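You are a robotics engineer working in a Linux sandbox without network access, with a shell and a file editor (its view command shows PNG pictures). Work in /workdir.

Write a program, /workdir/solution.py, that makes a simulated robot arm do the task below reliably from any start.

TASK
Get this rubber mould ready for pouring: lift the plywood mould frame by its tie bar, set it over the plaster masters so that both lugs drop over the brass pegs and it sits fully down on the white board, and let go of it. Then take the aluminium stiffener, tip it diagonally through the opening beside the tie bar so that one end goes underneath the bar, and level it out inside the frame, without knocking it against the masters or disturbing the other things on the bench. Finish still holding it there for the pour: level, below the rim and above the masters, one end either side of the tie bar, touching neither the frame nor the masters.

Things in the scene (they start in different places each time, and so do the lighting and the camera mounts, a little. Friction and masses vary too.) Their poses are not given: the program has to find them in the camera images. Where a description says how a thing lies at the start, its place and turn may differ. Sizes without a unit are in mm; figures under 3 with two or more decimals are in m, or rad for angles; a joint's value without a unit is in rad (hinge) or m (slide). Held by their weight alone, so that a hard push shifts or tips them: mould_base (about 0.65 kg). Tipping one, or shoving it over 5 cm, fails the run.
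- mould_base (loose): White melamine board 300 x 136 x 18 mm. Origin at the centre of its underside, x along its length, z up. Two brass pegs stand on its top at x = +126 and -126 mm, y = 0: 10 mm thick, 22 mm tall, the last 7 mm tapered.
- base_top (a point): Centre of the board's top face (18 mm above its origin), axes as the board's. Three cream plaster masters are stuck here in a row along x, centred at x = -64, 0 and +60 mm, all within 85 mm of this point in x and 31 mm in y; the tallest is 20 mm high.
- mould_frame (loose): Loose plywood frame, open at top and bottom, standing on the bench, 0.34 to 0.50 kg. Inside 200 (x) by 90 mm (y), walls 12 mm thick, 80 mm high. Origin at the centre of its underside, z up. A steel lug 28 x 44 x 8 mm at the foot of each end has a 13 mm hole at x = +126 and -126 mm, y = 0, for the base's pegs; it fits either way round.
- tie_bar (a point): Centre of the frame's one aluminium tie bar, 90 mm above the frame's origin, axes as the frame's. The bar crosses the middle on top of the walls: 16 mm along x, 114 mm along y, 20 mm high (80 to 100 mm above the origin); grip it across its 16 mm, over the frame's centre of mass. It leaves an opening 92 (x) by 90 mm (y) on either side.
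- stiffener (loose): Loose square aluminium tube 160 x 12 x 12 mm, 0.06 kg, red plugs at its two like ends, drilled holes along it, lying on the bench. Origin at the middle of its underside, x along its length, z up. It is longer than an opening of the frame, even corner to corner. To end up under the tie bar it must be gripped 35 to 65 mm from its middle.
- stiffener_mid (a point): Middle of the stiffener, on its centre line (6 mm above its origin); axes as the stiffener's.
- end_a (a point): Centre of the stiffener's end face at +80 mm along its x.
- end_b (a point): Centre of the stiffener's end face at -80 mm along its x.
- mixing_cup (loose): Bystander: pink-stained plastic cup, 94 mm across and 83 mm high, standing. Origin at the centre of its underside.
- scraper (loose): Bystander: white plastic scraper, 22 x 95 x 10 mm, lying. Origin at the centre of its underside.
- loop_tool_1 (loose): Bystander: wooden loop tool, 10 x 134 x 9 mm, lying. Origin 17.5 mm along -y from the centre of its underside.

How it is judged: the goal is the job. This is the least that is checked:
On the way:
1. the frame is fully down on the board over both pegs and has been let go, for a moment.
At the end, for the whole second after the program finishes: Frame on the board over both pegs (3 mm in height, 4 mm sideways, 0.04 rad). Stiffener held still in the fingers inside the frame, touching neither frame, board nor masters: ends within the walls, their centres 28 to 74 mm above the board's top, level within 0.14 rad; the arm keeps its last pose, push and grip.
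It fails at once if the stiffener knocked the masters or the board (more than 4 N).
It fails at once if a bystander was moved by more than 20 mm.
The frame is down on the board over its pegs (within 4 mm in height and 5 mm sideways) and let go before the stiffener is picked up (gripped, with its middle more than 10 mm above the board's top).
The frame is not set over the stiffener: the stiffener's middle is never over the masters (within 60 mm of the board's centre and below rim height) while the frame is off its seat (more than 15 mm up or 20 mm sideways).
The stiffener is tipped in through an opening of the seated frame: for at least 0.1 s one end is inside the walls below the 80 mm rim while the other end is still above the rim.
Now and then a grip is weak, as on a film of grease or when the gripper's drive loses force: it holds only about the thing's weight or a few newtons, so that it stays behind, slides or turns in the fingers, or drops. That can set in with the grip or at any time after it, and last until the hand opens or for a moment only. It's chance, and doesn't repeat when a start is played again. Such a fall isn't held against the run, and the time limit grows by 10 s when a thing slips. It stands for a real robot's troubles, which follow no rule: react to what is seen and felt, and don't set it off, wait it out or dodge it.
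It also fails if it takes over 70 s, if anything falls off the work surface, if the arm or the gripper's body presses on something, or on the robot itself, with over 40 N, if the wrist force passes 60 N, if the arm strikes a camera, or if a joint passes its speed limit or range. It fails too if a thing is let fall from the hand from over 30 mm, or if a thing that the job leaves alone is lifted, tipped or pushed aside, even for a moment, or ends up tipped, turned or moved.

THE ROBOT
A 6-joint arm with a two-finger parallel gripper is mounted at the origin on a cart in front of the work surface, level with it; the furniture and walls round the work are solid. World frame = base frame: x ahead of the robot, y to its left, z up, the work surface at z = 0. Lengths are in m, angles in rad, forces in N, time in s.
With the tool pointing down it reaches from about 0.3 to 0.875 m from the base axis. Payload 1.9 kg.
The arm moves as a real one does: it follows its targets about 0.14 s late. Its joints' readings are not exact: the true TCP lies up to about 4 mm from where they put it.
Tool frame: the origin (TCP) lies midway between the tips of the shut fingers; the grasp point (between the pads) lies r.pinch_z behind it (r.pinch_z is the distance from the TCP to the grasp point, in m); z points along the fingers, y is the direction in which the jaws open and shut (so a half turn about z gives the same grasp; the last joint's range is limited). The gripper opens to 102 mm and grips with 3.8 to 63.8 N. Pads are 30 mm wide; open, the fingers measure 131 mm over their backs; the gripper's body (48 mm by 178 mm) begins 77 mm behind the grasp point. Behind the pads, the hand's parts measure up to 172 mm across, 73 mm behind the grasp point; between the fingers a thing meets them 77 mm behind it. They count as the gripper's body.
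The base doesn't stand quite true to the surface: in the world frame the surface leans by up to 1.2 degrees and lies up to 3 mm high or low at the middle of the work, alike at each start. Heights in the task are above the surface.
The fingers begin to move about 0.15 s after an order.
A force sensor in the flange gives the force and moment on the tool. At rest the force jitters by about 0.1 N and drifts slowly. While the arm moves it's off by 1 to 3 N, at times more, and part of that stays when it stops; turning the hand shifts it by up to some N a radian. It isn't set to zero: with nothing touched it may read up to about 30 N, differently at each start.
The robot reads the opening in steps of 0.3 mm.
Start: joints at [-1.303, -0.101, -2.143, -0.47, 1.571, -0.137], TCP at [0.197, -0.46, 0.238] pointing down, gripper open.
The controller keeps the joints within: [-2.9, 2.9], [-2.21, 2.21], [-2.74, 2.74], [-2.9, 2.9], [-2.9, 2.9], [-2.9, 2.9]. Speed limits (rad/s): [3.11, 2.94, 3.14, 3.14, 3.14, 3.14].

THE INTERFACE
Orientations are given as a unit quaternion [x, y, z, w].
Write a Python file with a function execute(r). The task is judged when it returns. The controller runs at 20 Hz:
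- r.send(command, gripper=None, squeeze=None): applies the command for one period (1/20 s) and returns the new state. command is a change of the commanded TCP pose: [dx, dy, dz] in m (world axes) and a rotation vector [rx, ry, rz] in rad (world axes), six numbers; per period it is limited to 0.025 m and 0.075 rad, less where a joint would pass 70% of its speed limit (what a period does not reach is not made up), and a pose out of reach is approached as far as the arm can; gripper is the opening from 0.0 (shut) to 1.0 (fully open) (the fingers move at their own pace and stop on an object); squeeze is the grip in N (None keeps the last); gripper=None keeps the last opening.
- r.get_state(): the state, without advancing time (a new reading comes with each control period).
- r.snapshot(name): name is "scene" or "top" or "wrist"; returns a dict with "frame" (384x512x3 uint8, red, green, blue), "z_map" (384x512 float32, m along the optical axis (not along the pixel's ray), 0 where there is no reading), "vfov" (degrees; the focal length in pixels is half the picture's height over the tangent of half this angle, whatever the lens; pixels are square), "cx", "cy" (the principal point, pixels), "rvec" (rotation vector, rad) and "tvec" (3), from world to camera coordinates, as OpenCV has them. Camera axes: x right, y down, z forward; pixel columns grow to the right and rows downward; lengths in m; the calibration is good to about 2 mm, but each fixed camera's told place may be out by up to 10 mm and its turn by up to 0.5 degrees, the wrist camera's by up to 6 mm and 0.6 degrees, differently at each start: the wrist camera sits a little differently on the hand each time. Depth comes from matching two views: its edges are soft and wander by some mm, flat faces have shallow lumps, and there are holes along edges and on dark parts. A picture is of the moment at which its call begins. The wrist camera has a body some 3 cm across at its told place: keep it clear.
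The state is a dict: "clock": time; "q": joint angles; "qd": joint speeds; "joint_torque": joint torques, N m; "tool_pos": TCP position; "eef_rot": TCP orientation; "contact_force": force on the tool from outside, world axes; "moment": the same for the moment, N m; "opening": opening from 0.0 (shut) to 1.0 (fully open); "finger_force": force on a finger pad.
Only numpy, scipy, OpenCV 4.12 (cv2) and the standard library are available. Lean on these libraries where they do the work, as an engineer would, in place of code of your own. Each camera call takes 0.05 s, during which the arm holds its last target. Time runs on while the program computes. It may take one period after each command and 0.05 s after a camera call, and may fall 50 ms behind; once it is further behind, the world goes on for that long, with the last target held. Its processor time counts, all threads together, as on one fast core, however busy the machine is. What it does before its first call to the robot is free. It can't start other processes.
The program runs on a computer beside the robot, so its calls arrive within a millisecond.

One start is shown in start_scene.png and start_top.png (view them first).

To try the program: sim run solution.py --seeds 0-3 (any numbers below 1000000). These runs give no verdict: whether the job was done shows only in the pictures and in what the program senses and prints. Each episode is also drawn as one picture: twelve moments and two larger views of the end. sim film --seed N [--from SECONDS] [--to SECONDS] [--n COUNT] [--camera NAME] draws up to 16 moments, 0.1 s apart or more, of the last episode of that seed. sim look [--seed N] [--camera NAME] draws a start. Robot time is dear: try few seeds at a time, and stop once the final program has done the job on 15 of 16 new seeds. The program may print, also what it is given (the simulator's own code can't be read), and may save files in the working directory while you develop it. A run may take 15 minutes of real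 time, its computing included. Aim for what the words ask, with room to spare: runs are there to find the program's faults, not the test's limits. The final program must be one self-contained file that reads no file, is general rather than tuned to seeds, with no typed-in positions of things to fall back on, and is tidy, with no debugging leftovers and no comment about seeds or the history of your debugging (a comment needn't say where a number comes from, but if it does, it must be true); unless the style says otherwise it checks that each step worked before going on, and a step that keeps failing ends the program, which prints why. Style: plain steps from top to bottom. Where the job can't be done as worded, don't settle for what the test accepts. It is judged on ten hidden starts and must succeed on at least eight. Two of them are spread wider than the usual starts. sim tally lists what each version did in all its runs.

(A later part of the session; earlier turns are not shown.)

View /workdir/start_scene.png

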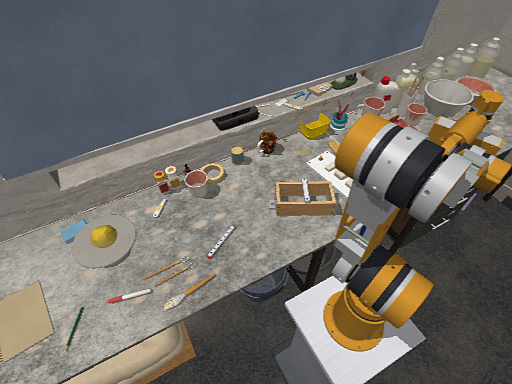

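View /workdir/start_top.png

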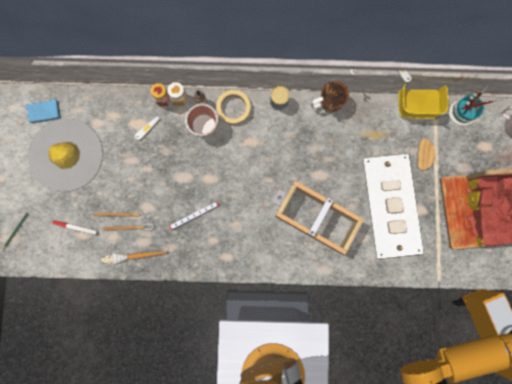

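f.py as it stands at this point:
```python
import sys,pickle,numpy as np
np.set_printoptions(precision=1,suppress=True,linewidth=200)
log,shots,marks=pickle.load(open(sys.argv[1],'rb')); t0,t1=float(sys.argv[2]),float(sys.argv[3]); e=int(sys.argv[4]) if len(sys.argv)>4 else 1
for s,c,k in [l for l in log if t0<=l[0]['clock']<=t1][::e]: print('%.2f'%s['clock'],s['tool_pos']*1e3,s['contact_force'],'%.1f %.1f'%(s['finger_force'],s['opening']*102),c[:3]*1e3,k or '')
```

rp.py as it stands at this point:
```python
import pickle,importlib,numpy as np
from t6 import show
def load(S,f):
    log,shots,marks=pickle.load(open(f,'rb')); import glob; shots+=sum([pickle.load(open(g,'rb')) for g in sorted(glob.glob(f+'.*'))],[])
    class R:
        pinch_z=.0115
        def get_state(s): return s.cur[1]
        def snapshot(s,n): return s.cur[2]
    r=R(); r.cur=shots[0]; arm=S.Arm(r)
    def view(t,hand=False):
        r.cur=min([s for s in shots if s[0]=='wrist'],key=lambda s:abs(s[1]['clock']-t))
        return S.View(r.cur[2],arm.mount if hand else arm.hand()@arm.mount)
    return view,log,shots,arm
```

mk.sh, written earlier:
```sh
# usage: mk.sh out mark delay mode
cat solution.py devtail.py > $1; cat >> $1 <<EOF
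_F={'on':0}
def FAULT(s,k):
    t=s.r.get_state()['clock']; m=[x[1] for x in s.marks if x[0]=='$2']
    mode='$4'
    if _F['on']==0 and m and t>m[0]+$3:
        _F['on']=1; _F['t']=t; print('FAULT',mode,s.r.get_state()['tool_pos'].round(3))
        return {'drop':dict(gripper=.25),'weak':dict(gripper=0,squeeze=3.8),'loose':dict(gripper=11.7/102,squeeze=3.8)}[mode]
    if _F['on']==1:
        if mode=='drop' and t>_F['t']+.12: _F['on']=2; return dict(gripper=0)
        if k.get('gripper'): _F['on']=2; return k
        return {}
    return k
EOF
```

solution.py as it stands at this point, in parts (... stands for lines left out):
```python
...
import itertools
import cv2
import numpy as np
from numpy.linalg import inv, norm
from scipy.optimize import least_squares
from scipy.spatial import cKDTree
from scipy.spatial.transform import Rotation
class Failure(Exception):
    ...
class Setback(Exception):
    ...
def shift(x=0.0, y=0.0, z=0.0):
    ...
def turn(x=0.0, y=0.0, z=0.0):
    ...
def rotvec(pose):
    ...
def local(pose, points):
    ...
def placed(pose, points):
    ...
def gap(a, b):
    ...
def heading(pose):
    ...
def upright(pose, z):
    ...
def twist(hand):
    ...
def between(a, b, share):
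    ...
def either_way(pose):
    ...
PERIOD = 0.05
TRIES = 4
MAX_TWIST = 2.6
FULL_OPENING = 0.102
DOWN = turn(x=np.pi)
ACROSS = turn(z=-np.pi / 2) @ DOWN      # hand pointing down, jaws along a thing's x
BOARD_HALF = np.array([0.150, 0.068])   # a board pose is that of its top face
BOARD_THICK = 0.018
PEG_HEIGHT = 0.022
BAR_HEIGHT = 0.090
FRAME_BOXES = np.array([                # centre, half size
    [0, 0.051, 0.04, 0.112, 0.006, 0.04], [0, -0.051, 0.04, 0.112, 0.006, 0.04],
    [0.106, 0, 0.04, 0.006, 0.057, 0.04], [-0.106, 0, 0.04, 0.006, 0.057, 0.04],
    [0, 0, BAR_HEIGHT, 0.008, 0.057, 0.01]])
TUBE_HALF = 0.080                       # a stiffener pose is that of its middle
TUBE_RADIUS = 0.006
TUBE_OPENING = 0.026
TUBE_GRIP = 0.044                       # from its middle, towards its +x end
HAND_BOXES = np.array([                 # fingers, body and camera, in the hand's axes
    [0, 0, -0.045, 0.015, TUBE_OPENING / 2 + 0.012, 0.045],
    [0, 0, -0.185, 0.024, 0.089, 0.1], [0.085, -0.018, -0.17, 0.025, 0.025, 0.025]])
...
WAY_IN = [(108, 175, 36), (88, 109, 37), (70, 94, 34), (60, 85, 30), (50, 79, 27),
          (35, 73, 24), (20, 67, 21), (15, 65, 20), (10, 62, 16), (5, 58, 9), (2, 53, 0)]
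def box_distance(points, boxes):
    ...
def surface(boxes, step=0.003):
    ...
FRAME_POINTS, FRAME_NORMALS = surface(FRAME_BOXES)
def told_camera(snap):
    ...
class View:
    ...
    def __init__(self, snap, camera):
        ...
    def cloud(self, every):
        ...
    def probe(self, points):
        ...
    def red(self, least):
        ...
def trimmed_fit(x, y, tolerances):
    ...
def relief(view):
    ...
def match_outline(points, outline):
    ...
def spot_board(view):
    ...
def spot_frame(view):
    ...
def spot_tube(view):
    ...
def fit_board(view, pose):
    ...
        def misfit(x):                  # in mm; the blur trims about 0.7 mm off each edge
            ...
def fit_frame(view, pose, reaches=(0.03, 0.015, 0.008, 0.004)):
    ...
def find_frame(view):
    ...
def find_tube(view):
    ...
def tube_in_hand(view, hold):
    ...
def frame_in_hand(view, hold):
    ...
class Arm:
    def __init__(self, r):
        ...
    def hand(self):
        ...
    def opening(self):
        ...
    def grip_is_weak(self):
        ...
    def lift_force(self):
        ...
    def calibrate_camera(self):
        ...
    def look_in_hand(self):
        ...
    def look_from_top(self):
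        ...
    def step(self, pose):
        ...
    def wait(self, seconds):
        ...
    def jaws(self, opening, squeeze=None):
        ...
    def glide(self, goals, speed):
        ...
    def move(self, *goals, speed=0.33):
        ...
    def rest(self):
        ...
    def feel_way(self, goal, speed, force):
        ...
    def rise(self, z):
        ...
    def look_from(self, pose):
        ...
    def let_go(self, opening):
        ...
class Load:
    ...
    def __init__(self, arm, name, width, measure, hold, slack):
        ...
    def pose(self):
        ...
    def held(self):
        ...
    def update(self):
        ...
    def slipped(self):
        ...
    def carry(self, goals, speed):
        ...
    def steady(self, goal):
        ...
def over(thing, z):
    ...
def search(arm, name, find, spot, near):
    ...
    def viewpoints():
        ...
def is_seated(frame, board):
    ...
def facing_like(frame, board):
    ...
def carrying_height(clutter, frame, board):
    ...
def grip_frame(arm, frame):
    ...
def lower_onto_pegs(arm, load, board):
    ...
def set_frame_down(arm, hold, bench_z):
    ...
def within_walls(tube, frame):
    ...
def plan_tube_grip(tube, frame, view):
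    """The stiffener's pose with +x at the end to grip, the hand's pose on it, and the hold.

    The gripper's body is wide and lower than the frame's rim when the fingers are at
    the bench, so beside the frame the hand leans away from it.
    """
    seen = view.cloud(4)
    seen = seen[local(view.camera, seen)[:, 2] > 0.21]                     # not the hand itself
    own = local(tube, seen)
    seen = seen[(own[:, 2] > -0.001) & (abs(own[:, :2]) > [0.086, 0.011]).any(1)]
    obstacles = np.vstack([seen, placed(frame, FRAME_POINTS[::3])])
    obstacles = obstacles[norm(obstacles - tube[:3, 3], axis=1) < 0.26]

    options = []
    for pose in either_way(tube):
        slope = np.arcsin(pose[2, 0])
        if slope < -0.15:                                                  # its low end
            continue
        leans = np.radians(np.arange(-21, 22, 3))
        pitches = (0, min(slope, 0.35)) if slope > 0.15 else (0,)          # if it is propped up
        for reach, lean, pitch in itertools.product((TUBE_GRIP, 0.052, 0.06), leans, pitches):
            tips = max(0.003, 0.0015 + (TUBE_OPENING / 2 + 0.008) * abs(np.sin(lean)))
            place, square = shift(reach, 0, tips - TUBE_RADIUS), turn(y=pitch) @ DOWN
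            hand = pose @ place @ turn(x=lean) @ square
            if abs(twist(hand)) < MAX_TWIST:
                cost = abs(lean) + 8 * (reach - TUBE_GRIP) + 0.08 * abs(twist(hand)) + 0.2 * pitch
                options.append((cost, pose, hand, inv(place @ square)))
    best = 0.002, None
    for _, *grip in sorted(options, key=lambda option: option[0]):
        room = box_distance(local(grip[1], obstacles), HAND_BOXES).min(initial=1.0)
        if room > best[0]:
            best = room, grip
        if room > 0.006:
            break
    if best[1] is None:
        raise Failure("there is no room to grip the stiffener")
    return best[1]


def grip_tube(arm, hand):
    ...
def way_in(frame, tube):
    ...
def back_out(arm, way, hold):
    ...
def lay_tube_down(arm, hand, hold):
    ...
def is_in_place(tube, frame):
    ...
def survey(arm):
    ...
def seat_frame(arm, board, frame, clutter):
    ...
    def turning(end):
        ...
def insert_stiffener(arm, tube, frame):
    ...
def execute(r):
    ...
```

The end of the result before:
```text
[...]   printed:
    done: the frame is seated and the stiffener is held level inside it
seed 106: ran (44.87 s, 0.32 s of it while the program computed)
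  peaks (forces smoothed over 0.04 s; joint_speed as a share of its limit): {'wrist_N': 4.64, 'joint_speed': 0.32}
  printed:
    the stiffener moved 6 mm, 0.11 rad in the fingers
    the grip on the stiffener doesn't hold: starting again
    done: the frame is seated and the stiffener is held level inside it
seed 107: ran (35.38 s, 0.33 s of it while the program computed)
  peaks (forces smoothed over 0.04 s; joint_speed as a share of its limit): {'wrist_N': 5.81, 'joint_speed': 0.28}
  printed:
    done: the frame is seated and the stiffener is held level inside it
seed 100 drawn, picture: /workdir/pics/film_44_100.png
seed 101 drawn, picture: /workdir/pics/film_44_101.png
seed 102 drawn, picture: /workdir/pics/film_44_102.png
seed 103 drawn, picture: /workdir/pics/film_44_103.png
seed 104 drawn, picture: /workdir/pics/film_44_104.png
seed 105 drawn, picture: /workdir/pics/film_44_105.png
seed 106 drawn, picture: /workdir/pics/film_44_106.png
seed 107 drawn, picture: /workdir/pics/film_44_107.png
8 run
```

```bash
cd /workdir; sim run solution.py --seeds 108-115; python3 - <<'E'
import cv2,glob,numpy as np
for n,R in (('a',range(100,108)),('b',range(108,116))):
    I=[cv2.putText(cv2.resize(cv2.imread(glob.glob('pics/film_*_%d.png'%s)[0])[675:],None,fx=.75,fy=.75,interpolation=cv2.INTER_AREA),str(s),(5,40),0,.8,(0,255,0),2) for s in R]
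    cv2.imwrite(n+'.png',np.vstack([np.hstack(I[i:i+2]) for i in range(0,8,2)]))
E
```

View /workdir/a.png

View /workdir/b.png

```text
seed 108: ran (42.15 s, 0.35 s of it while the program computed)
  peaks (forces smoothed over 0.04 s; joint_speed as a share of its limit): {'wrist_N': 5.26, 'joint_speed': 0.32}
  printed:
    the stiffener moved 3 mm, 0.05 rad in the fingers
    the grip on the stiffener doesn't hold: starting again
    the stiffener moved 3 mm, 0.05 rad in the fingers
    done: the frame is seated and the stiffener is held level inside it
seed 109: ran (35.18 s, 0.33 s of it while the program computed)
  peaks (forces smoothed over 0.04 s; joint_speed as a share of its limit): {'wrist_N': 6.59, 'joint_speed': 0.46}
  printed:
    done: the frame is seated and the stiffener is held level inside it
seed 110: ran (34.43 s, 0.33 s of it while the program computed)
  peaks (forces smoothed over 0.04 s; joint_speed as a share of its limit): {'wrist_N': 5.72, 'joint_speed': 0.38}
  printed:
    done: the frame is seated and the stiffener is held level inside it
seed 111: ran (43.54 s, 0.34 s of it while the program computed)
  peaks (forces smoothed over 0.04 s; joint_speed as a share of its limit): {'wrist_N': 14.34, 'joint_speed': 0.28}
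  printed:
    the stiffener is not where the fingers should hold it: starting again
    done: the frame is seated and the stiffener is held level inside it
seed 112: ran (34.88 s, 0.33 s of it while the program computed)
  peaks (forces smoothed over 0.04 s; joint_speed as a share of its limit): {'wrist_N': 6.64, 'joint_speed': 0.33}
  printed:
    done: the frame is seated and the stiffener is held level inside it
seed 113: ran (35.67 s, 0.32 s of it while the program computed)
  peaks (forces smoothed over 0.04 s; joint_speed as a share of its limit): {'wrist_N': 4.38, 'joint_speed': 0.29}
  printed:
    done: the frame is seated and the stiffener is held level inside it
seed 114: ran (33.7 s, 0.35 s of it while the program computed)
  peaks (forces smoothed over 0.04 s; joint_speed as a share of its limit): {'wrist_N': 5.68, 'joint_speed': 0.37}
  printed:
    done: the frame is seated and the stiffener is held level inside it
seed 115: ran (30.83 s, 0.33 s of it while the program computed)
  peaks (forces smoothed over 0.04 s; joint_speed as a share of its limit): {'wrist_N': 7.19, 'joint_speed': 0.41}
  printed:
    done: the frame is seated and the stiffener is held level inside it
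seed 108 drawn, picture: /workdir/pics/film_52_108.png
seed 109 drawn, picture: /workdir/pics/film_52_109.png
seed 110 drawn, picture: /workdir/pics/film_52_110.png
seed 111 drawn, picture: /workdir/pics/film_52_111.png
seed 112 drawn, picture: /workdir/pics/film_52_112.png
seed 113 drawn, picture: /workdir/pics/film_52_113.png
seed 114 drawn, picture: /workdir/pics/film_52_114.png
seed 115 drawn, picture: /workdir/pics/film_52_115.png
8 run
```

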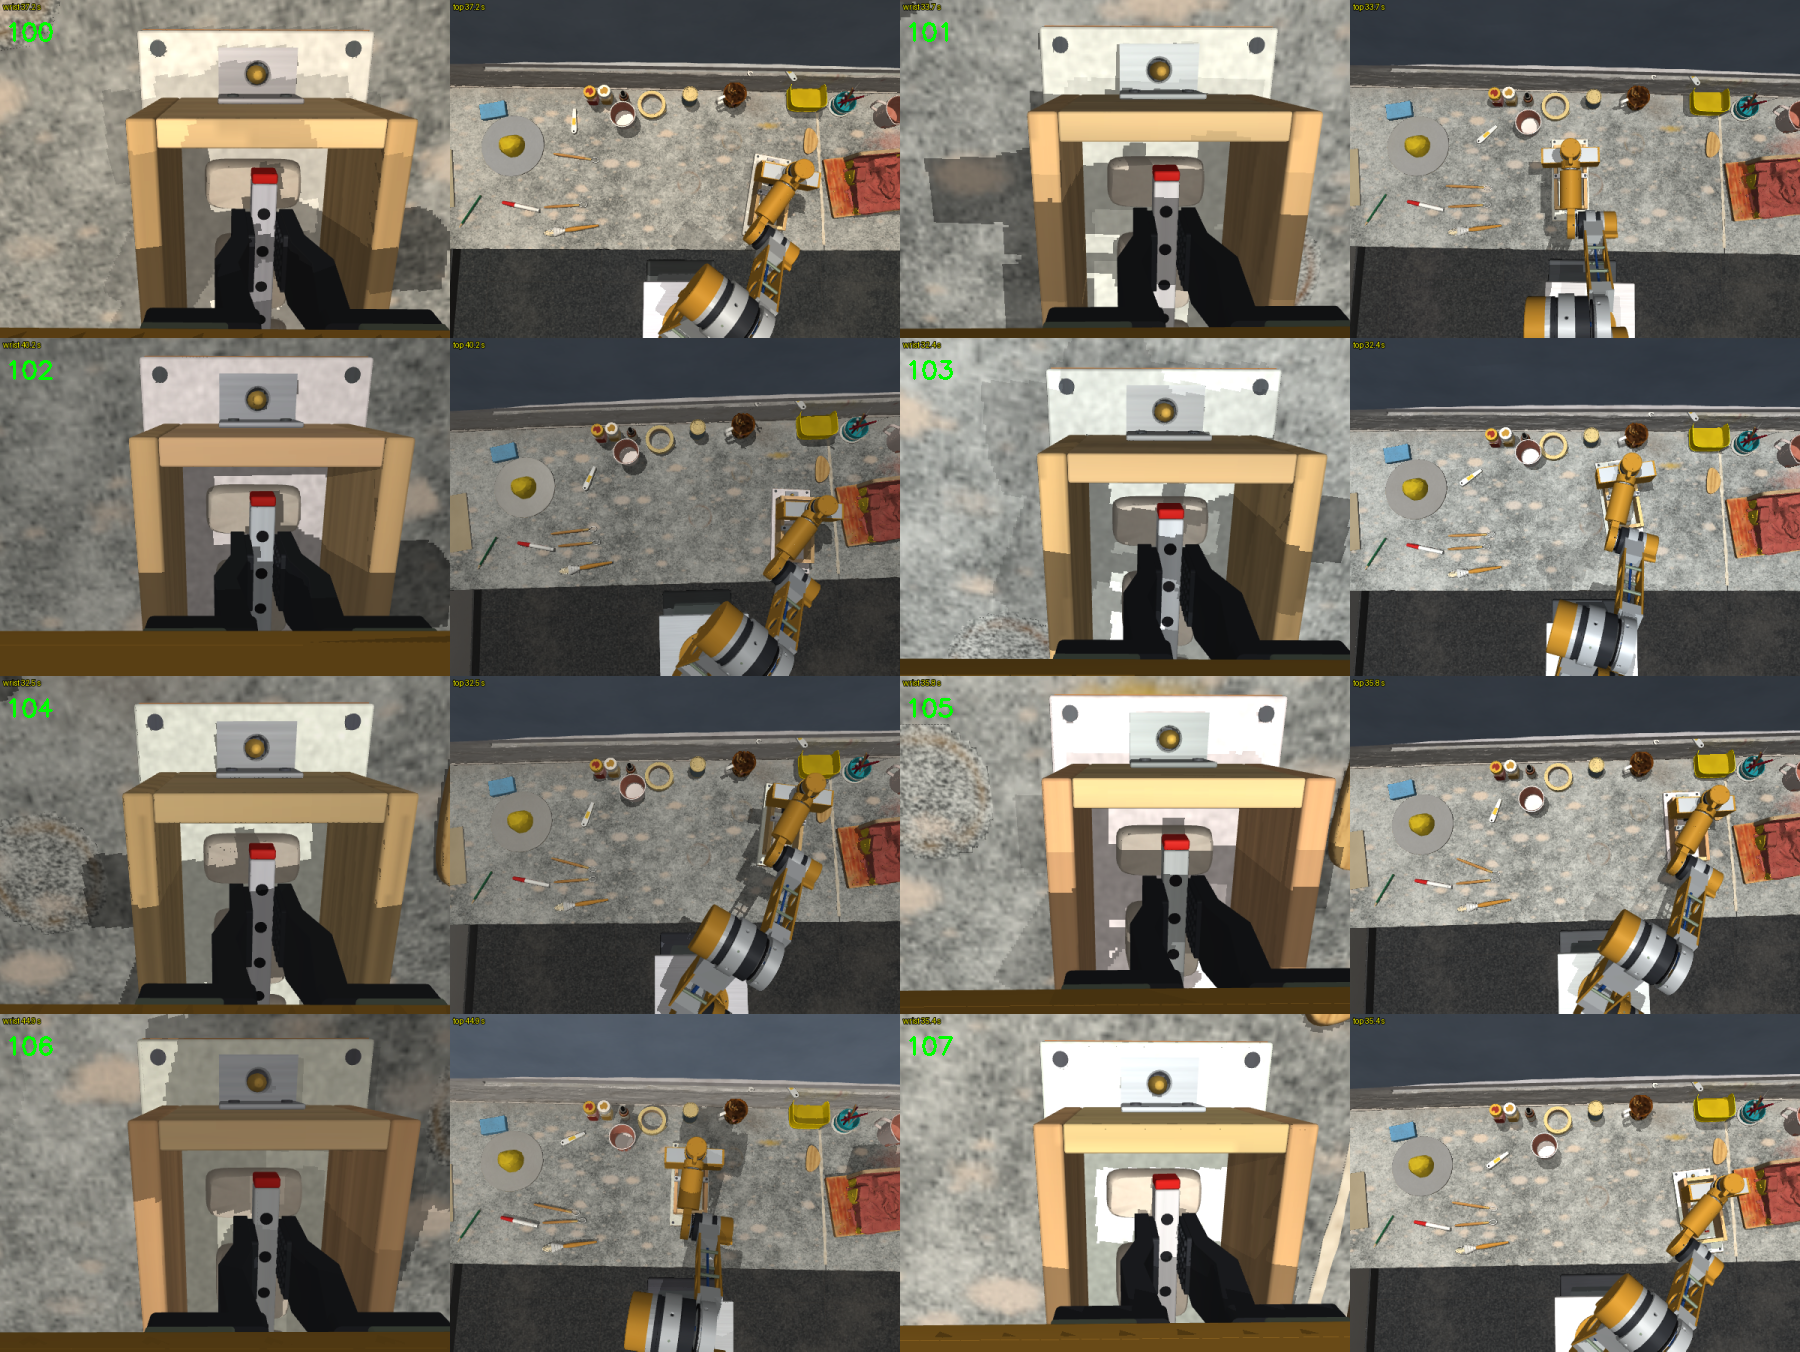

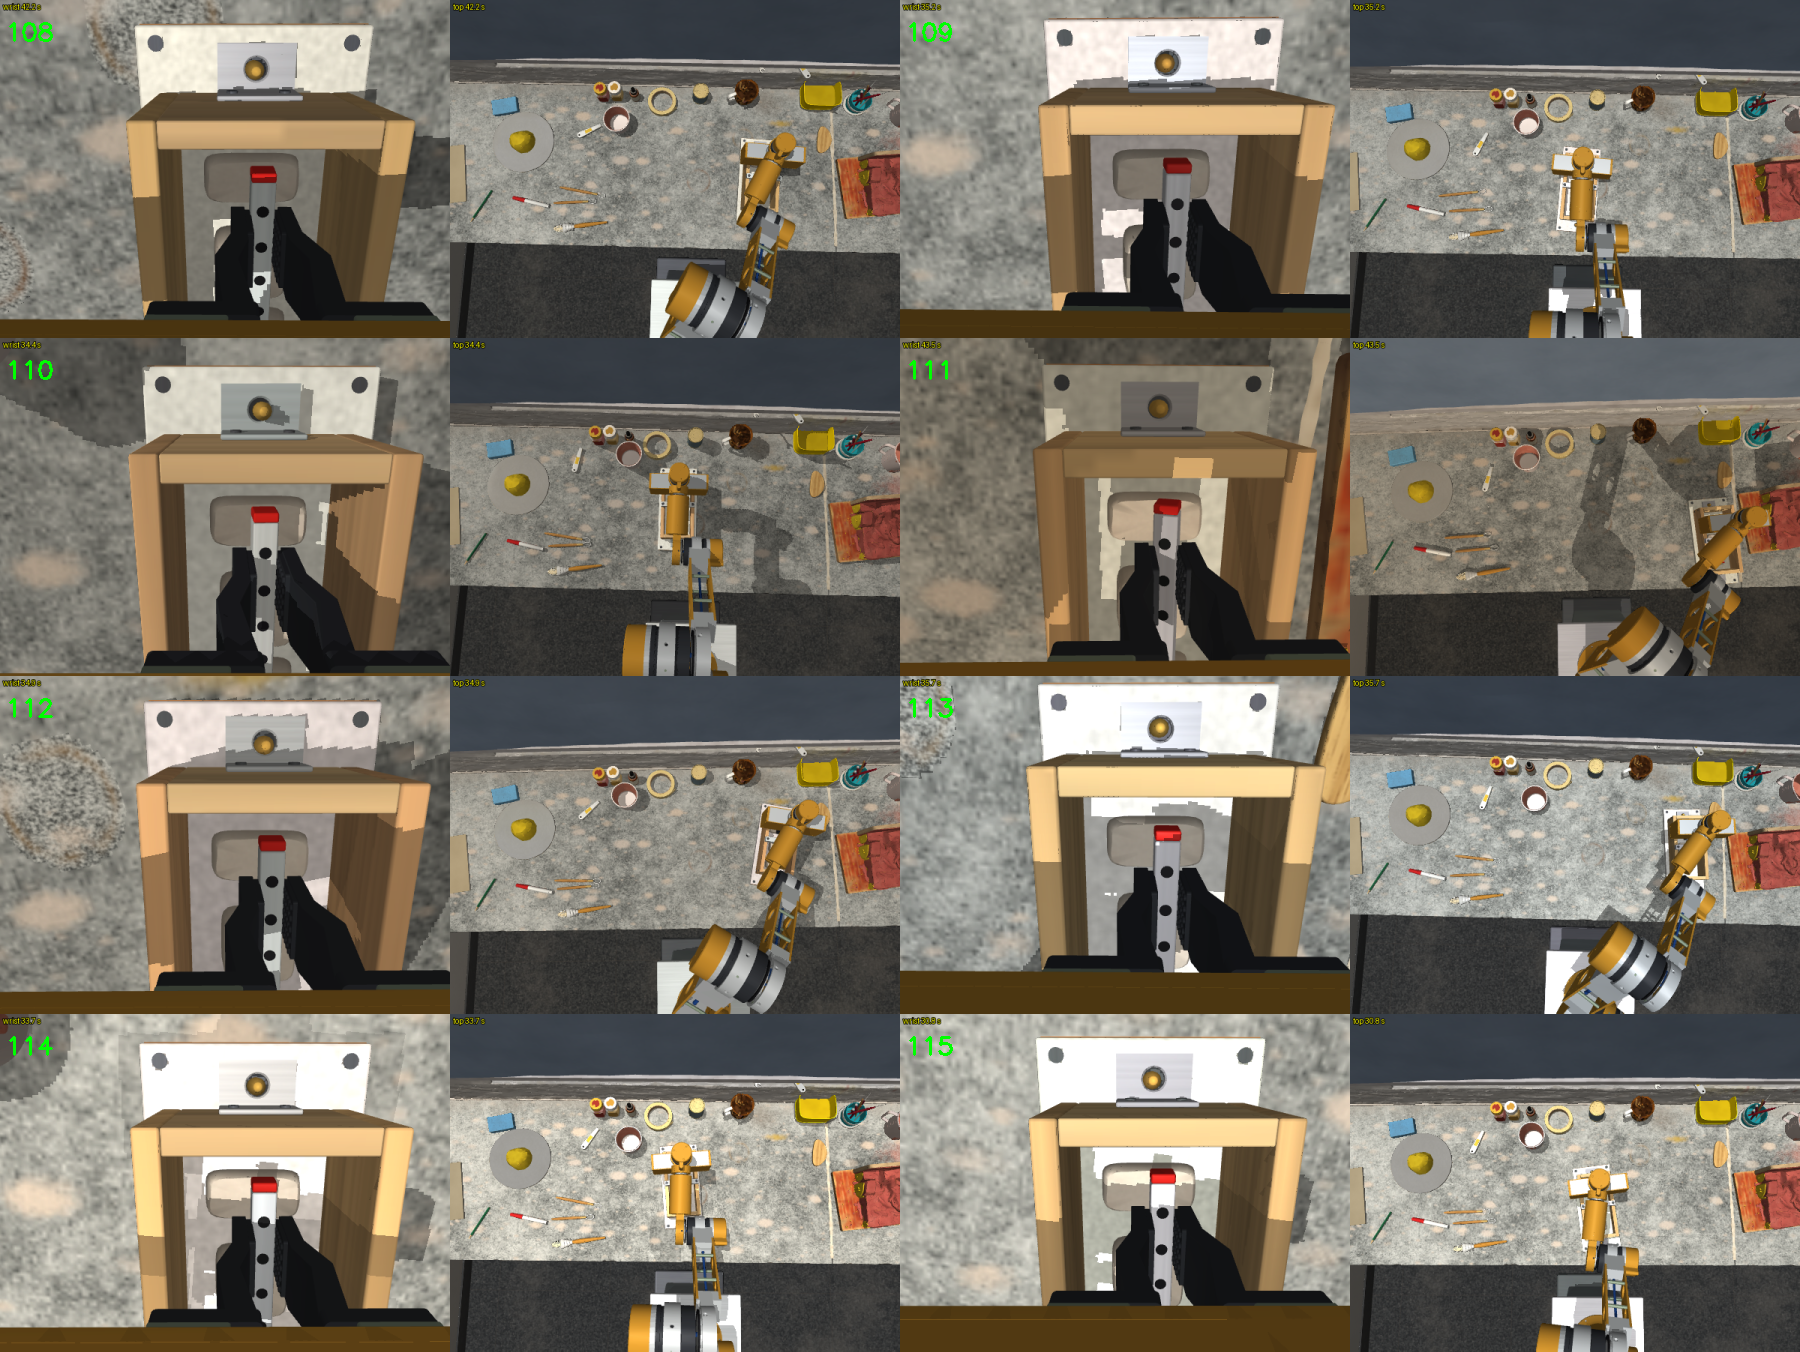

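```bash
cd /workdir; sim film --seed 111 --from 22 --to 38 --n 16 --camera wrist; sim film --seed 106 --from 21 --to 34 --n 16 --camera wrist;  sim film --seed 108 --from 21 --to 31 --n 12 --camera wrist; sim tally | tail -30
```

```text
picture: /workdir/pics/part_1_111.png
picture: /workdir/pics/part_2_106.png
picture: /workdir/pics/part_3_108.png
versions 1-6: 17 runs
version 7, fa.py: 1 runs, on seeds 2; peak wrist force 7 N, highest fall 0 mm, largest shift of a thing to be left alone 0 mm
version 8, fb.py: 1 runs, on seeds 3; peak wrist force 6 N, highest fall 24 mm, largest shift of a thing to be left alone 0 mm
version 9, fa.py: 1 runs, on seeds 5; peak wrist force 7 N, highest fall 15 mm, largest shift of a thing to be left alone 0 mm
version 10, fb.py: 1 runs, on seeds 6; peak wrist force 4 N, highest fall 54 mm, largest shift of a thing to be left alone 0 mm
version 11, fc.py: 1 runs, on seeds 7; peak wrist force 5 N, highest fall 17 mm, largest shift of a thing to be left alone 0 mm
version 12, dev.py: 8 runs, on seeds 8-15; peak wrist force 7 N, highest fall 0 mm, largest shift of a thing to be left alone 0 mm
version 13, fa.py: 1 runs, on seeds 1; peak wrist force 6 N, highest fall 0 mm, largest shift of a thing to be left alone 0 mm
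version 14, fa.py: 1 runs, on seeds 16; peak wrist force 17 N, highest fall 0 mm, largest shift of a thing to be left alone 0 mm
version 15, fb.py: 2 runs, on seeds 17-18; peak wrist force 7 N, highest fall 29 mm, largest shift of a thing to be left alone 0 mm
version 16, fb.py: 1 runs, on seeds 18; peak wrist force 6 N, highest fall 12 mm, largest shift of a thing to be left alone 0 mm
version 17, fb.py: 1 runs, on seeds 18; peak wrist force 6 N, highest fall 12 mm, largest shift of a thing to be left alone 0 mm
version 18, solution.py as it stands: 16 runs, on seeds 100-115; peak wrist force 14 N, highest fall 0 mm, largest shift of a thing to be left alone 0 mm
```

View /workdir/pics/part_1_111.png

View /workdir/pics/part_2_106.png

View /workdir/pics/part_3_108.png

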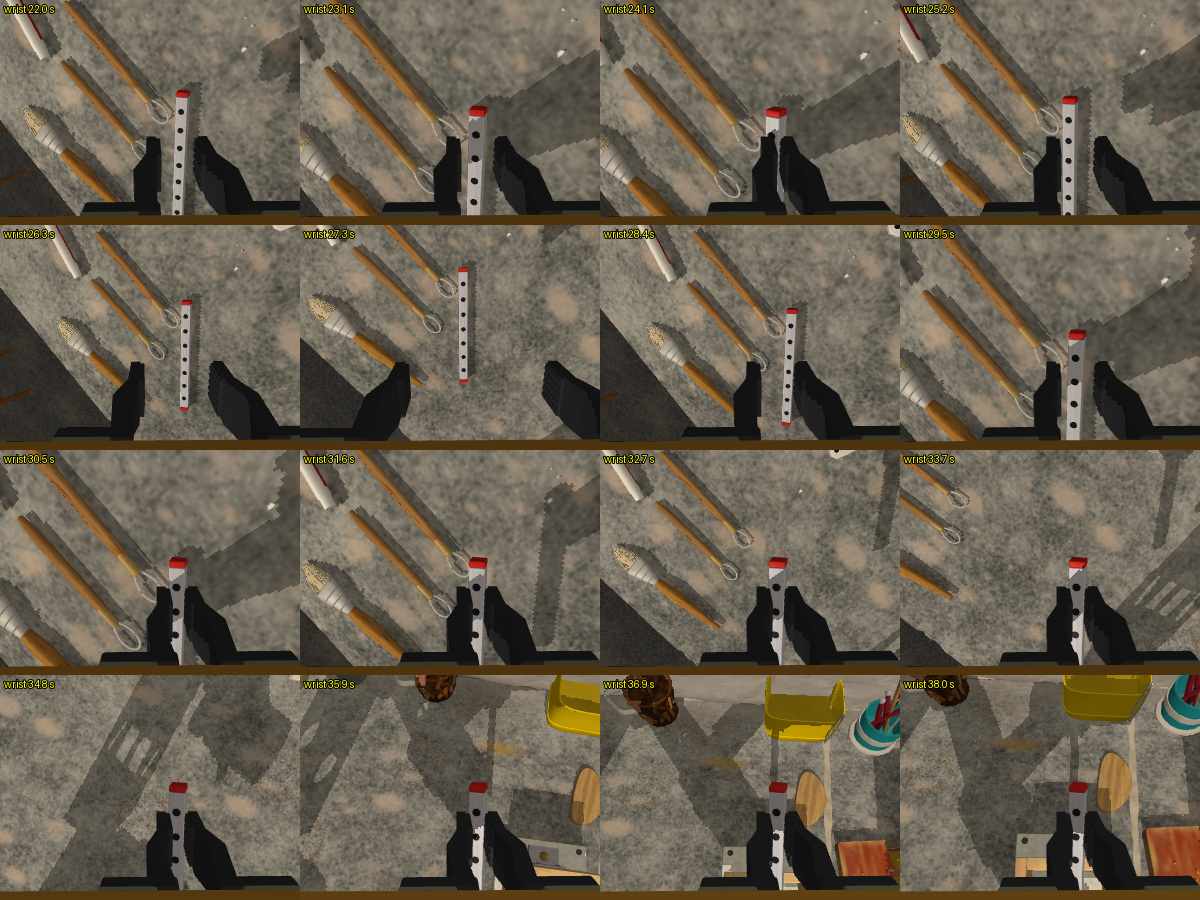

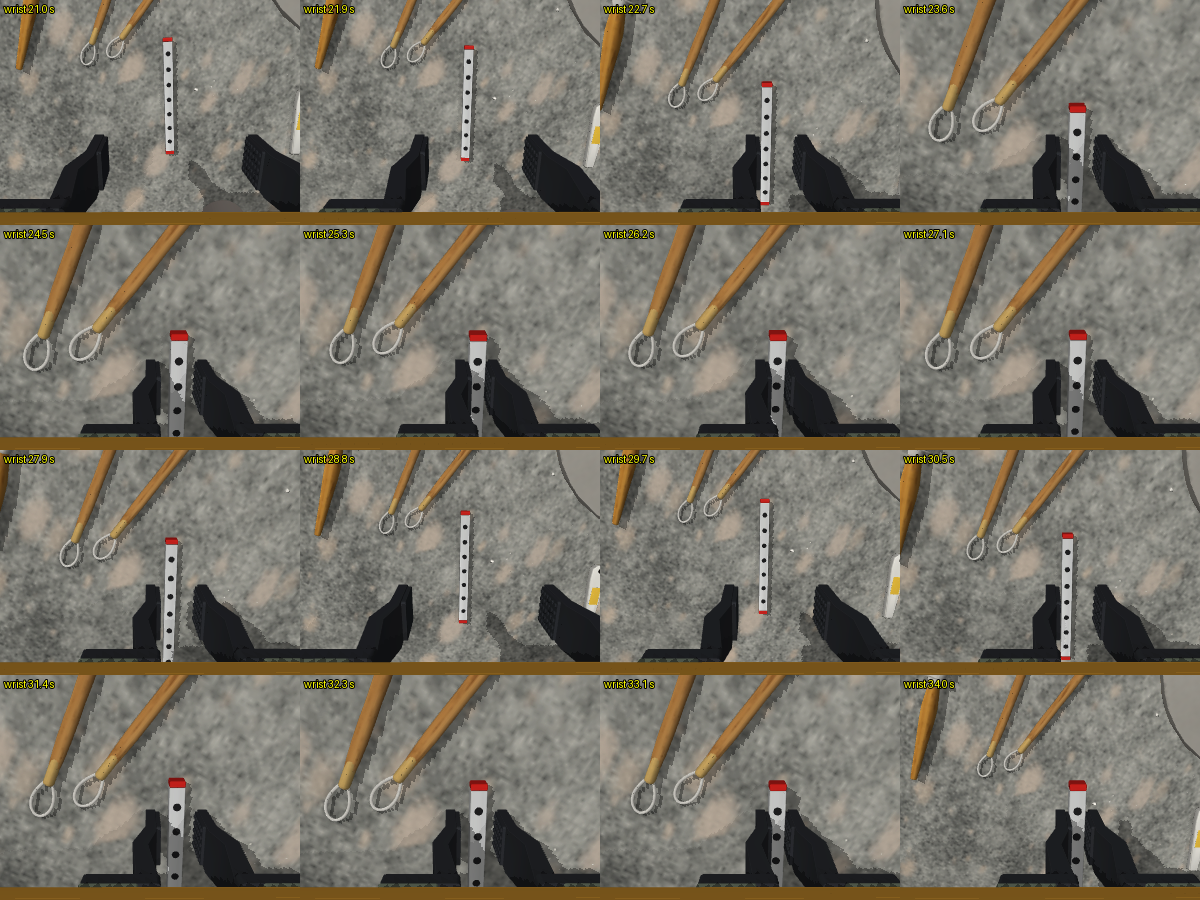

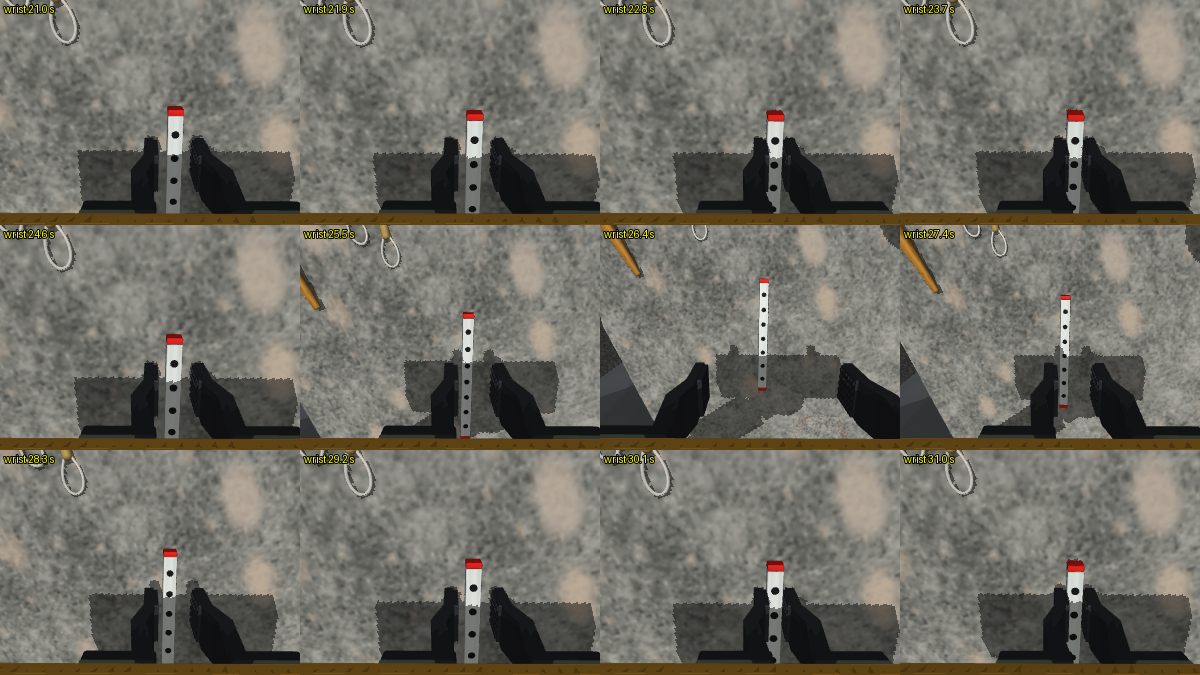

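```bash
cd /workdir; cp solution.py v18.py; cat solution.py devtail.py > dev.py; sed -i 's/^_ODD=\[\]/_ODD=[1]/' dev.py; sim run dev.py --seeds 111 | tee o.txt; f=$(grep -o 'd/run_[0-9]*.pkl' o.txt); python3 f.py $f 22.5 24.8
```

```text
seed 111: ran (36.86 s, 0.41 s of it while the program computed)
  peaks (forces smoothed over 0.04 s; joint_speed as a share of its limit): {'wrist_N': 7.02, 'joint_speed': 0.28}
  printed:
    [2.1] fit_board [ 422.9 -395.7   23.9   -0.9   -0.3    4.3]
    [4.6] find_frame [ 489.6 -138.     4.1   -0.8    0.5   80.6]
    [4.6] carrying_height 0.06787284223814724
    [6.5] grip_frame 
    [13.6] lower_onto_pegs (np.True_, '[ 0.4 -0.8 -0.4 -0.1 -0.   0.2]', '[  -1.6   -0.3   77.7 -179.8    0.   -90.4]')
    [15.8] fit_board [ 423.2 -396.1   24.1   -0.7   -0.3    4.3]
    [15.8] is_seated (np.True_, '[ 0.5 -0.8 -0.3 -0.2  0.   0.2]')
    [20.5] find_tube [ 450.5  344.7    6.7   -0.     0.2 -130.1]
    [20.5] plan_tube_grip [44.  0. -3. -0.  0.  0.] twist 0.20
    [23.8] grip_tube 
    [35.5] is_in_place (np.True_, '[ 2.  -0.2 53.3 -0.  -0.1 -0. ]')
    [35.5] done: the frame is seated and the stiffener is held level inside it
    [35.5] d/run_15956892.pkl weak [] ff 50.0 open 11.7 qmax [1.3  0.69 2.44 1.5  2.09 0.95]
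seed 111 drawn, picture: /workdir/pics/film_53_111.png
1 run
22.51 [479.1 378.4  12.9] [ 2.9 -5.3  1.1] 0.0 26.0 [0. 0. 0.] 
22.56 [479.1 378.4  12.9] [ 3.  -5.2  1. ] 0.0 26.0 [0. 0. 0.] 
22.61 [479.1 378.4  12.9] [ 3.2 -5.3  0.8] 0.0 26.0 [ 0.   0.  -0.1] 
22.66 [479.1 378.4  13. ] [ 3.  -5.3  0.9] 0.0 26.0 [ 0.   0.  -0.4] 
22.71 [479.2 378.5  13. ] [ 2.9 -5.   1. ] 0.0 26.0 [ 0.   0.  -0.6] 
22.76 [479.3 378.6  13. ] [ 2.8 -5.3  1.2] 0.0 26.0 [ 0.   0.  -0.7] 
22.81 [479.4 378.6  12.6] [ 2.9 -5.2  1.2] 0.0 26.0 [ 0.   0.  -0.8] 
22.86 [479.3 378.6  11.8] [ 3.3 -5.   1.7] 0.0 26.0 [ 0.   0.  -0.9] 
22.91 [479.2 378.5  10.8] [ 3.3 -5.1  1.3] 0.0 26.0 [ 0.   0.  -0.9] 
22.96 [479.1 378.4   9.6] [ 3.4 -5.   1.5] 0.0 26.0 [ 0.   0.  -0.9] 
23.01 [478.9 378.3   8.4] [ 3.1 -4.9  1.3] 0.0 26.0 [ 0.   0.  -0.8] 
23.06 [478.8 378.3   7.4] [ 3.  -5.3  1.5] 0.0 26.0 [ 0.   0.  -0.7] 
23.11 [478.7 378.2   6.3] [ 3.2 -4.8  1.2] 0.0 26.0 [ 0.   0.  -0.6] 
23.16 [478.8 378.2   5.6] [ 2.9 -4.9  1.6] 0.0 26.0 [ 0.   0.  -0.4] 
23.21 [478.7 378.2   4.9] [ 3.  -4.8  1.1] 0.0 26.0 [ 0.   0.  -0.1] 
23.26 [478.7 378.2   4.4] [ 3.1 -4.7  1.4] 0.0 26.0 [0. 0. 0.] 
23.31 [478.7 378.2   4.2] [ 3.2 -4.8  1.2] 0.0 26.0 [0. 0. 0.] 
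23.36 [478.7 378.3   4.1] [ 3.1 -4.9  1.7] 0.0 26.0 [0. 0. 0.] 
23.41 [478.8 378.3   4.2] [ 3.1 -4.8  1.3] 0.0 26.0 [0. 0. 0.] 
23.46 [478.8 378.3   4.2] [ 2.9 -4.8  1.7] 0.0 26.0 [0. 0. 0.] {'gripper': 0.0, 'squeeze': 50}
23.51 [478.9 378.3   4.2] [ 3.1 -4.6  1.6] 0.0 26.0 [0.  0.  0.1] 
23.56 [478.9 378.3   4.2] [ 3.  -4.7  1.5] 0.0 26.0 [0.  0.  0.1] 
23.61 [478.9 378.3   4.2] [ 3.1 -4.6  1.8] 0.0 19.7 [0.  0.  0.2] 
23.66 [478.9 378.3   4.2] [ 3.  -4.5  1.6] 50.0 11.7 [0.  0.  0.2] 
23.71 [478.9 378.3   4.2] [ 3.  -4.5  1.4] 50.0 11.7 [0.  0.  0.2] 
23.76 [478.9 378.4   4.3] [ 2.8 -4.6  1. ] 50.0 11.7 [0.  0.  0.1] 
23.81 [479.  378.4   4.6] [ 2.3 -4.5  0.9] 50.0 11.7 [0.  0.  0.1] 
23.91 [479.1 378.5   5.2] [ 2.8 -5.   1. ] 50.0 11.7 [0.  0.  0.9] 
23.96 [479.1 378.5   5.4] [ 3.2 -4.8  0.3] 50.0 11.7 [0.1 0.  2.2] 
24.01 [479.  378.4   5.9] [ 3.1 -4.6  0.2] 50.0 11.7 [0.1 0.  2.9] 
24.06 [479.  378.4   7.2] [ 2.6 -4.9  0.4] 50.0 11.7 [0.1 0.  2.9] 
24.11 [479.  378.4   9.5] [ 2.7 -5.2 -0.2] 50.0 11.7 [0.1 0.  2.2] 
24.16 [479.2 378.5  12.4] [ 1.4 -4.6  0.8] 50.0 11.7 [0.  0.  0.9] 
24.26 [480.  379.   17.7] [ 2.9 -4.8  1.8] 50.0 11.7 [-0.  0.  1.] 
24.31 [480.1 379.   18.8] [ 3.  -4.6  1. ] 50.0 11.7 [-0.   0.   2.9] 
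24.36 [479.5 378.7  19.1] [ 2.1 -4.4  0.5] 50.0 11.7 [-0.   0.   4.5] 
24.41 [478.7 378.2  19.9] [ 1.8 -4.8 -0.4] 50.0 11.7 [-0.  0.  6.] 
24.46 [478.1 377.8  22.3] [ 1.8 -4.6 -0.8] 50.0 11.7 [-0.   0.   7.3] 
24.51 [477.8 377.7  27. ] [ 2.6 -4.2 -0.8] 50.0 11.7 [-0.   0.   8.3] 
24.61 [479.1 378.5  41.4] [ 2.6 -5.1  1.1] 50.0 11.7 [-0.   0.   9.2] 
24.66 [479.5 378.8  47.8] [ 2.  -5.2 -0.6] 50.0 11.7 [-0.   0.   9.9] 
24.71 [478.8 378.3  53.4] [ 2.9 -5.1 -1.1] 50.0 11.7 [-0.   0.  10.4] 
24.76 [478.  377.8  60.4] [ 2.  -5.4 -0.8] 50.0 11.7 [-0.   0.  10.7]
```

```bash
cd /workdir; python3 - <<'E'
s=open('solution.py').read()
open('dbg.py','w').write(s.replace("        if room > best[0]:","        L=local(grip[1], obstacles); i=box_distance(L, HAND_BOXES).argmin(); print(round(_,2),(inv(grip[0])@grip[1])[:3,3].round(4)*1e3,np.degrees(rotvec(inv(grip[0])@grip[1]@DOWN)).round(),round(room*1e3,1),(L[i]*1e3).round(1),len(obstacles))\n        if room > best[0]:").replace("if room > 0.006:","if _ > 0.3:"))
import dbg as S
from rp import *
view,log,shots,arm=load(S,'d/run_15956892.pkl')
v=view(20.4); t=S.find_tube(v); f=S.shift(.4232,-.396,.024)
S.plan_tube_grip(t,f,v)
import cv2
L=S.local(t,v.points); im=cv2.applyColorMap(np.clip((L[...,2]+.008)/.016*255,0,255).astype('u1'),cv2.COLORMAP_TURBO); im[~v.valid]=0
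cv2.imwrite('a.png',cv2.resize(np.hstack([im[50:300,150:400],v.rgb[50:300,150:400,::-1]]),None,fx=3,fy=3,interpolation=0))
E
```

View /workdir/a.png

```text
0.02 [44.  0. -3.] [-0. -0.  0.] 13.9 [ 24.1 -35.4  -2.3] 492
0.07 [44.  0. -3.] [-3. -0.  0.] 13.7 [ 24.1 -35.3  -4.1] 492
0.07 [44.  0. -3.] [3. 0. 0.] 13.9 [ 24.1 -35.5  -0.4] 492
0.08 [52.  0. -3.] [-0. -0.  0.] 10.5 [ 16.1 -35.4  -2.3] 492
0.12 [44.   0.  -2.3] [-6.  0.  0.] 13.6 [ 24.1 -35.1  -5.3] 492
0.12 [44.   0.  -2.3] [ 6. -0.  0.] 14.0 [ 24.1 -35.4   2.1] 492
0.13 [52.  0. -3.] [-3. -0.  0.] 10.3 [ 16.1 -35.3  -4.1] 492
0.13 [52.  0. -3.] [3. 0. 0.] 10.6 [ 16.1 -35.5  -0.4] 492
0.14 [60.  0. -3.] [-0. -0.  0.] 10.4 [  8.1 -35.4  -2.3] 492
0.17 [44.   0.  -1.2] [-9.  0.  0.] 13.5 [ 24.1 -34.9  -6. ] 492
0.17 [44.   0.  -1.2] [ 9. -0.  0.] 14.5 [ 24.1 -35.1   5.1] 492
0.18 [52.   0.  -2.3] [-6.  0.  0.] 10.1 [ 16.1 -35.1  -5.3] 492
0.18 [52.   0.  -2.3] [ 6. -0.  0.] 10.7 [ 16.1 -35.4   2.1] 492
0.2 [60.  0. -3.] [-3. -0.  0.] 10.3 [  8.1 -35.3  -4.1] 492
0.2 [60.  0. -3.] [3. 0. 0.] 10.5 [  8.1 -35.5  -0.4] 492
0.23 [44.   0.  -0.1] [-12.  -0.   0.] 13.4 [ 24.1 -34.8  -6.8] 492
0.23 [44.   0.  -0.1] [12.  0.  0.] 15.4 [ 24.1 -34.5   7.9] 492
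0.24 [52.   0.  -1.2] [-9.  0.  0.] 10.0 [ 16.1 -34.9  -6. ] 492
0.24 [52.   0.  -1.2] [ 9. -0.  0.] 11.3 [ 16.1 -35.1   5.1] 492
0.25 [60.   0.  -2.3] [-6.  0.  0.] 10.1 [  8.1 -35.1  -5.3] 492
0.25 [60.   0.  -2.3] [ 6. -0.  0.] 10.6 [  8.1 -35.4   2.1] 492
0.28 [44.   0.   0.9] [-15.   0.   0.] 13.3 [ 24.1 -34.7  -7.6] 492
0.28 [44.   0.   0.9] [15.  0.  0.] 16.6 [ 24.1 -33.8  10.8] 492
0.29 [52.   0.  -0.1] [-12.  -0.   0.] 9.9 [ 16.1 -34.8  -6.8] 492
0.29 [52.   0.  -0.1] [12.  0.  0.] 12.5 [ 16.1 -34.5   7.9] 492
0.3 [60.   0.  -1.2] [-9.  0.  0.] 9.9 [  8.1 -34.9  -6. ] 492
```

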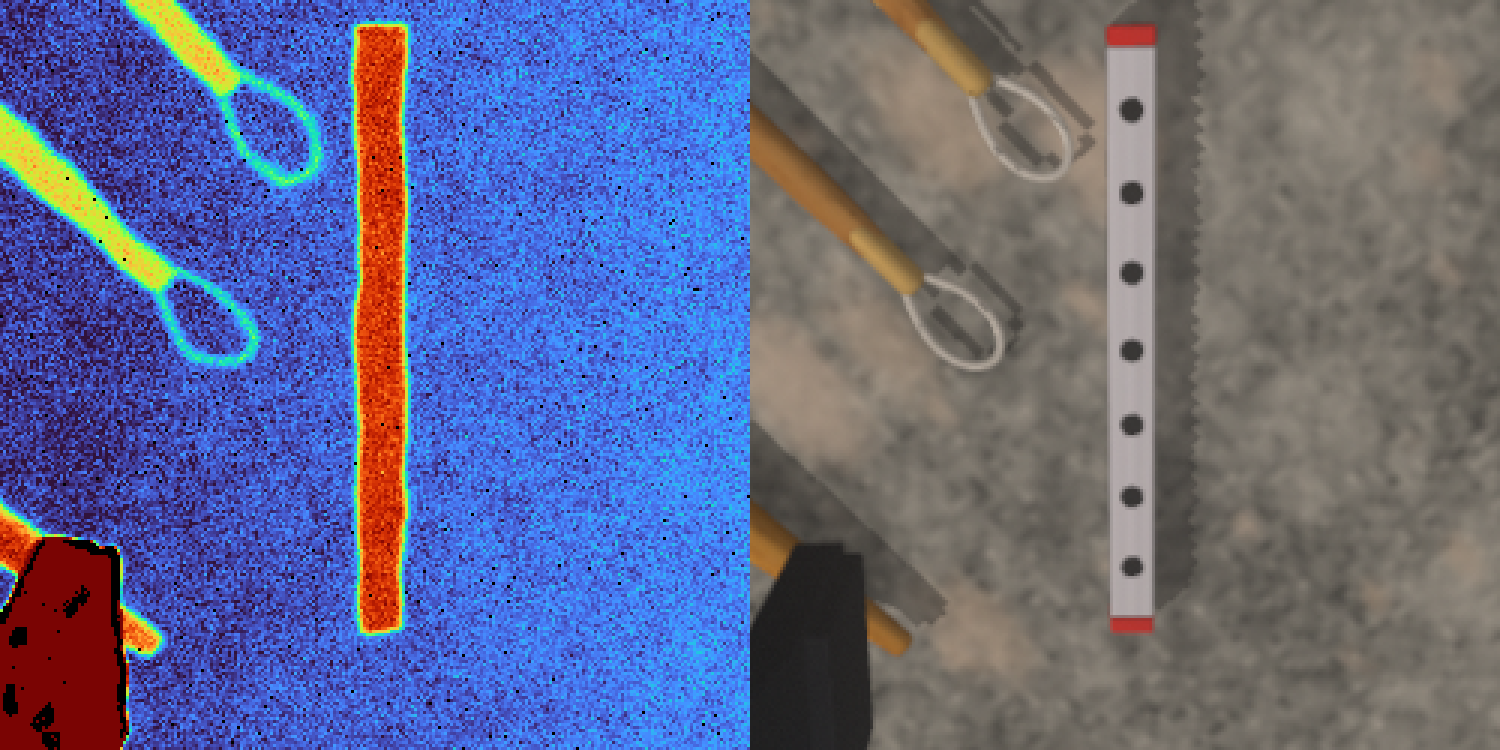

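```bash
cd /workdir; rm -rf d __pycache__ a*.png b*.png o.txt mk.sh cap.py dbg.py dev*.py ed.py f.py f[abc].py g[12].py lib0.py rp.py t[1-7].py u.py v.py v18.py; md5sum solution.py; ls; sim tally | tail -3
```

```text
aa72c329a89fad99ddb0d1d80cea8b06  solution.py
pics
solution.py
start_scene.png
start_top.png
version 17, fb.py: 1 runs, on seeds 18; peak wrist force 6 N, highest fall 12 mm, largest shift of a thing to be left alone 0 mm
version 18, solution.py as it stands: 16 runs, on seeds 100-115; peak wrist force 14 N, highest fall 0 mm, largest shift of a thing to be left alone 0 mm
version 19, dev.py: 1 runs, on seeds 111; peak wrist force 7 N, highest fall 0 mm, largest shift of a thing to be left alone 0 mm
```

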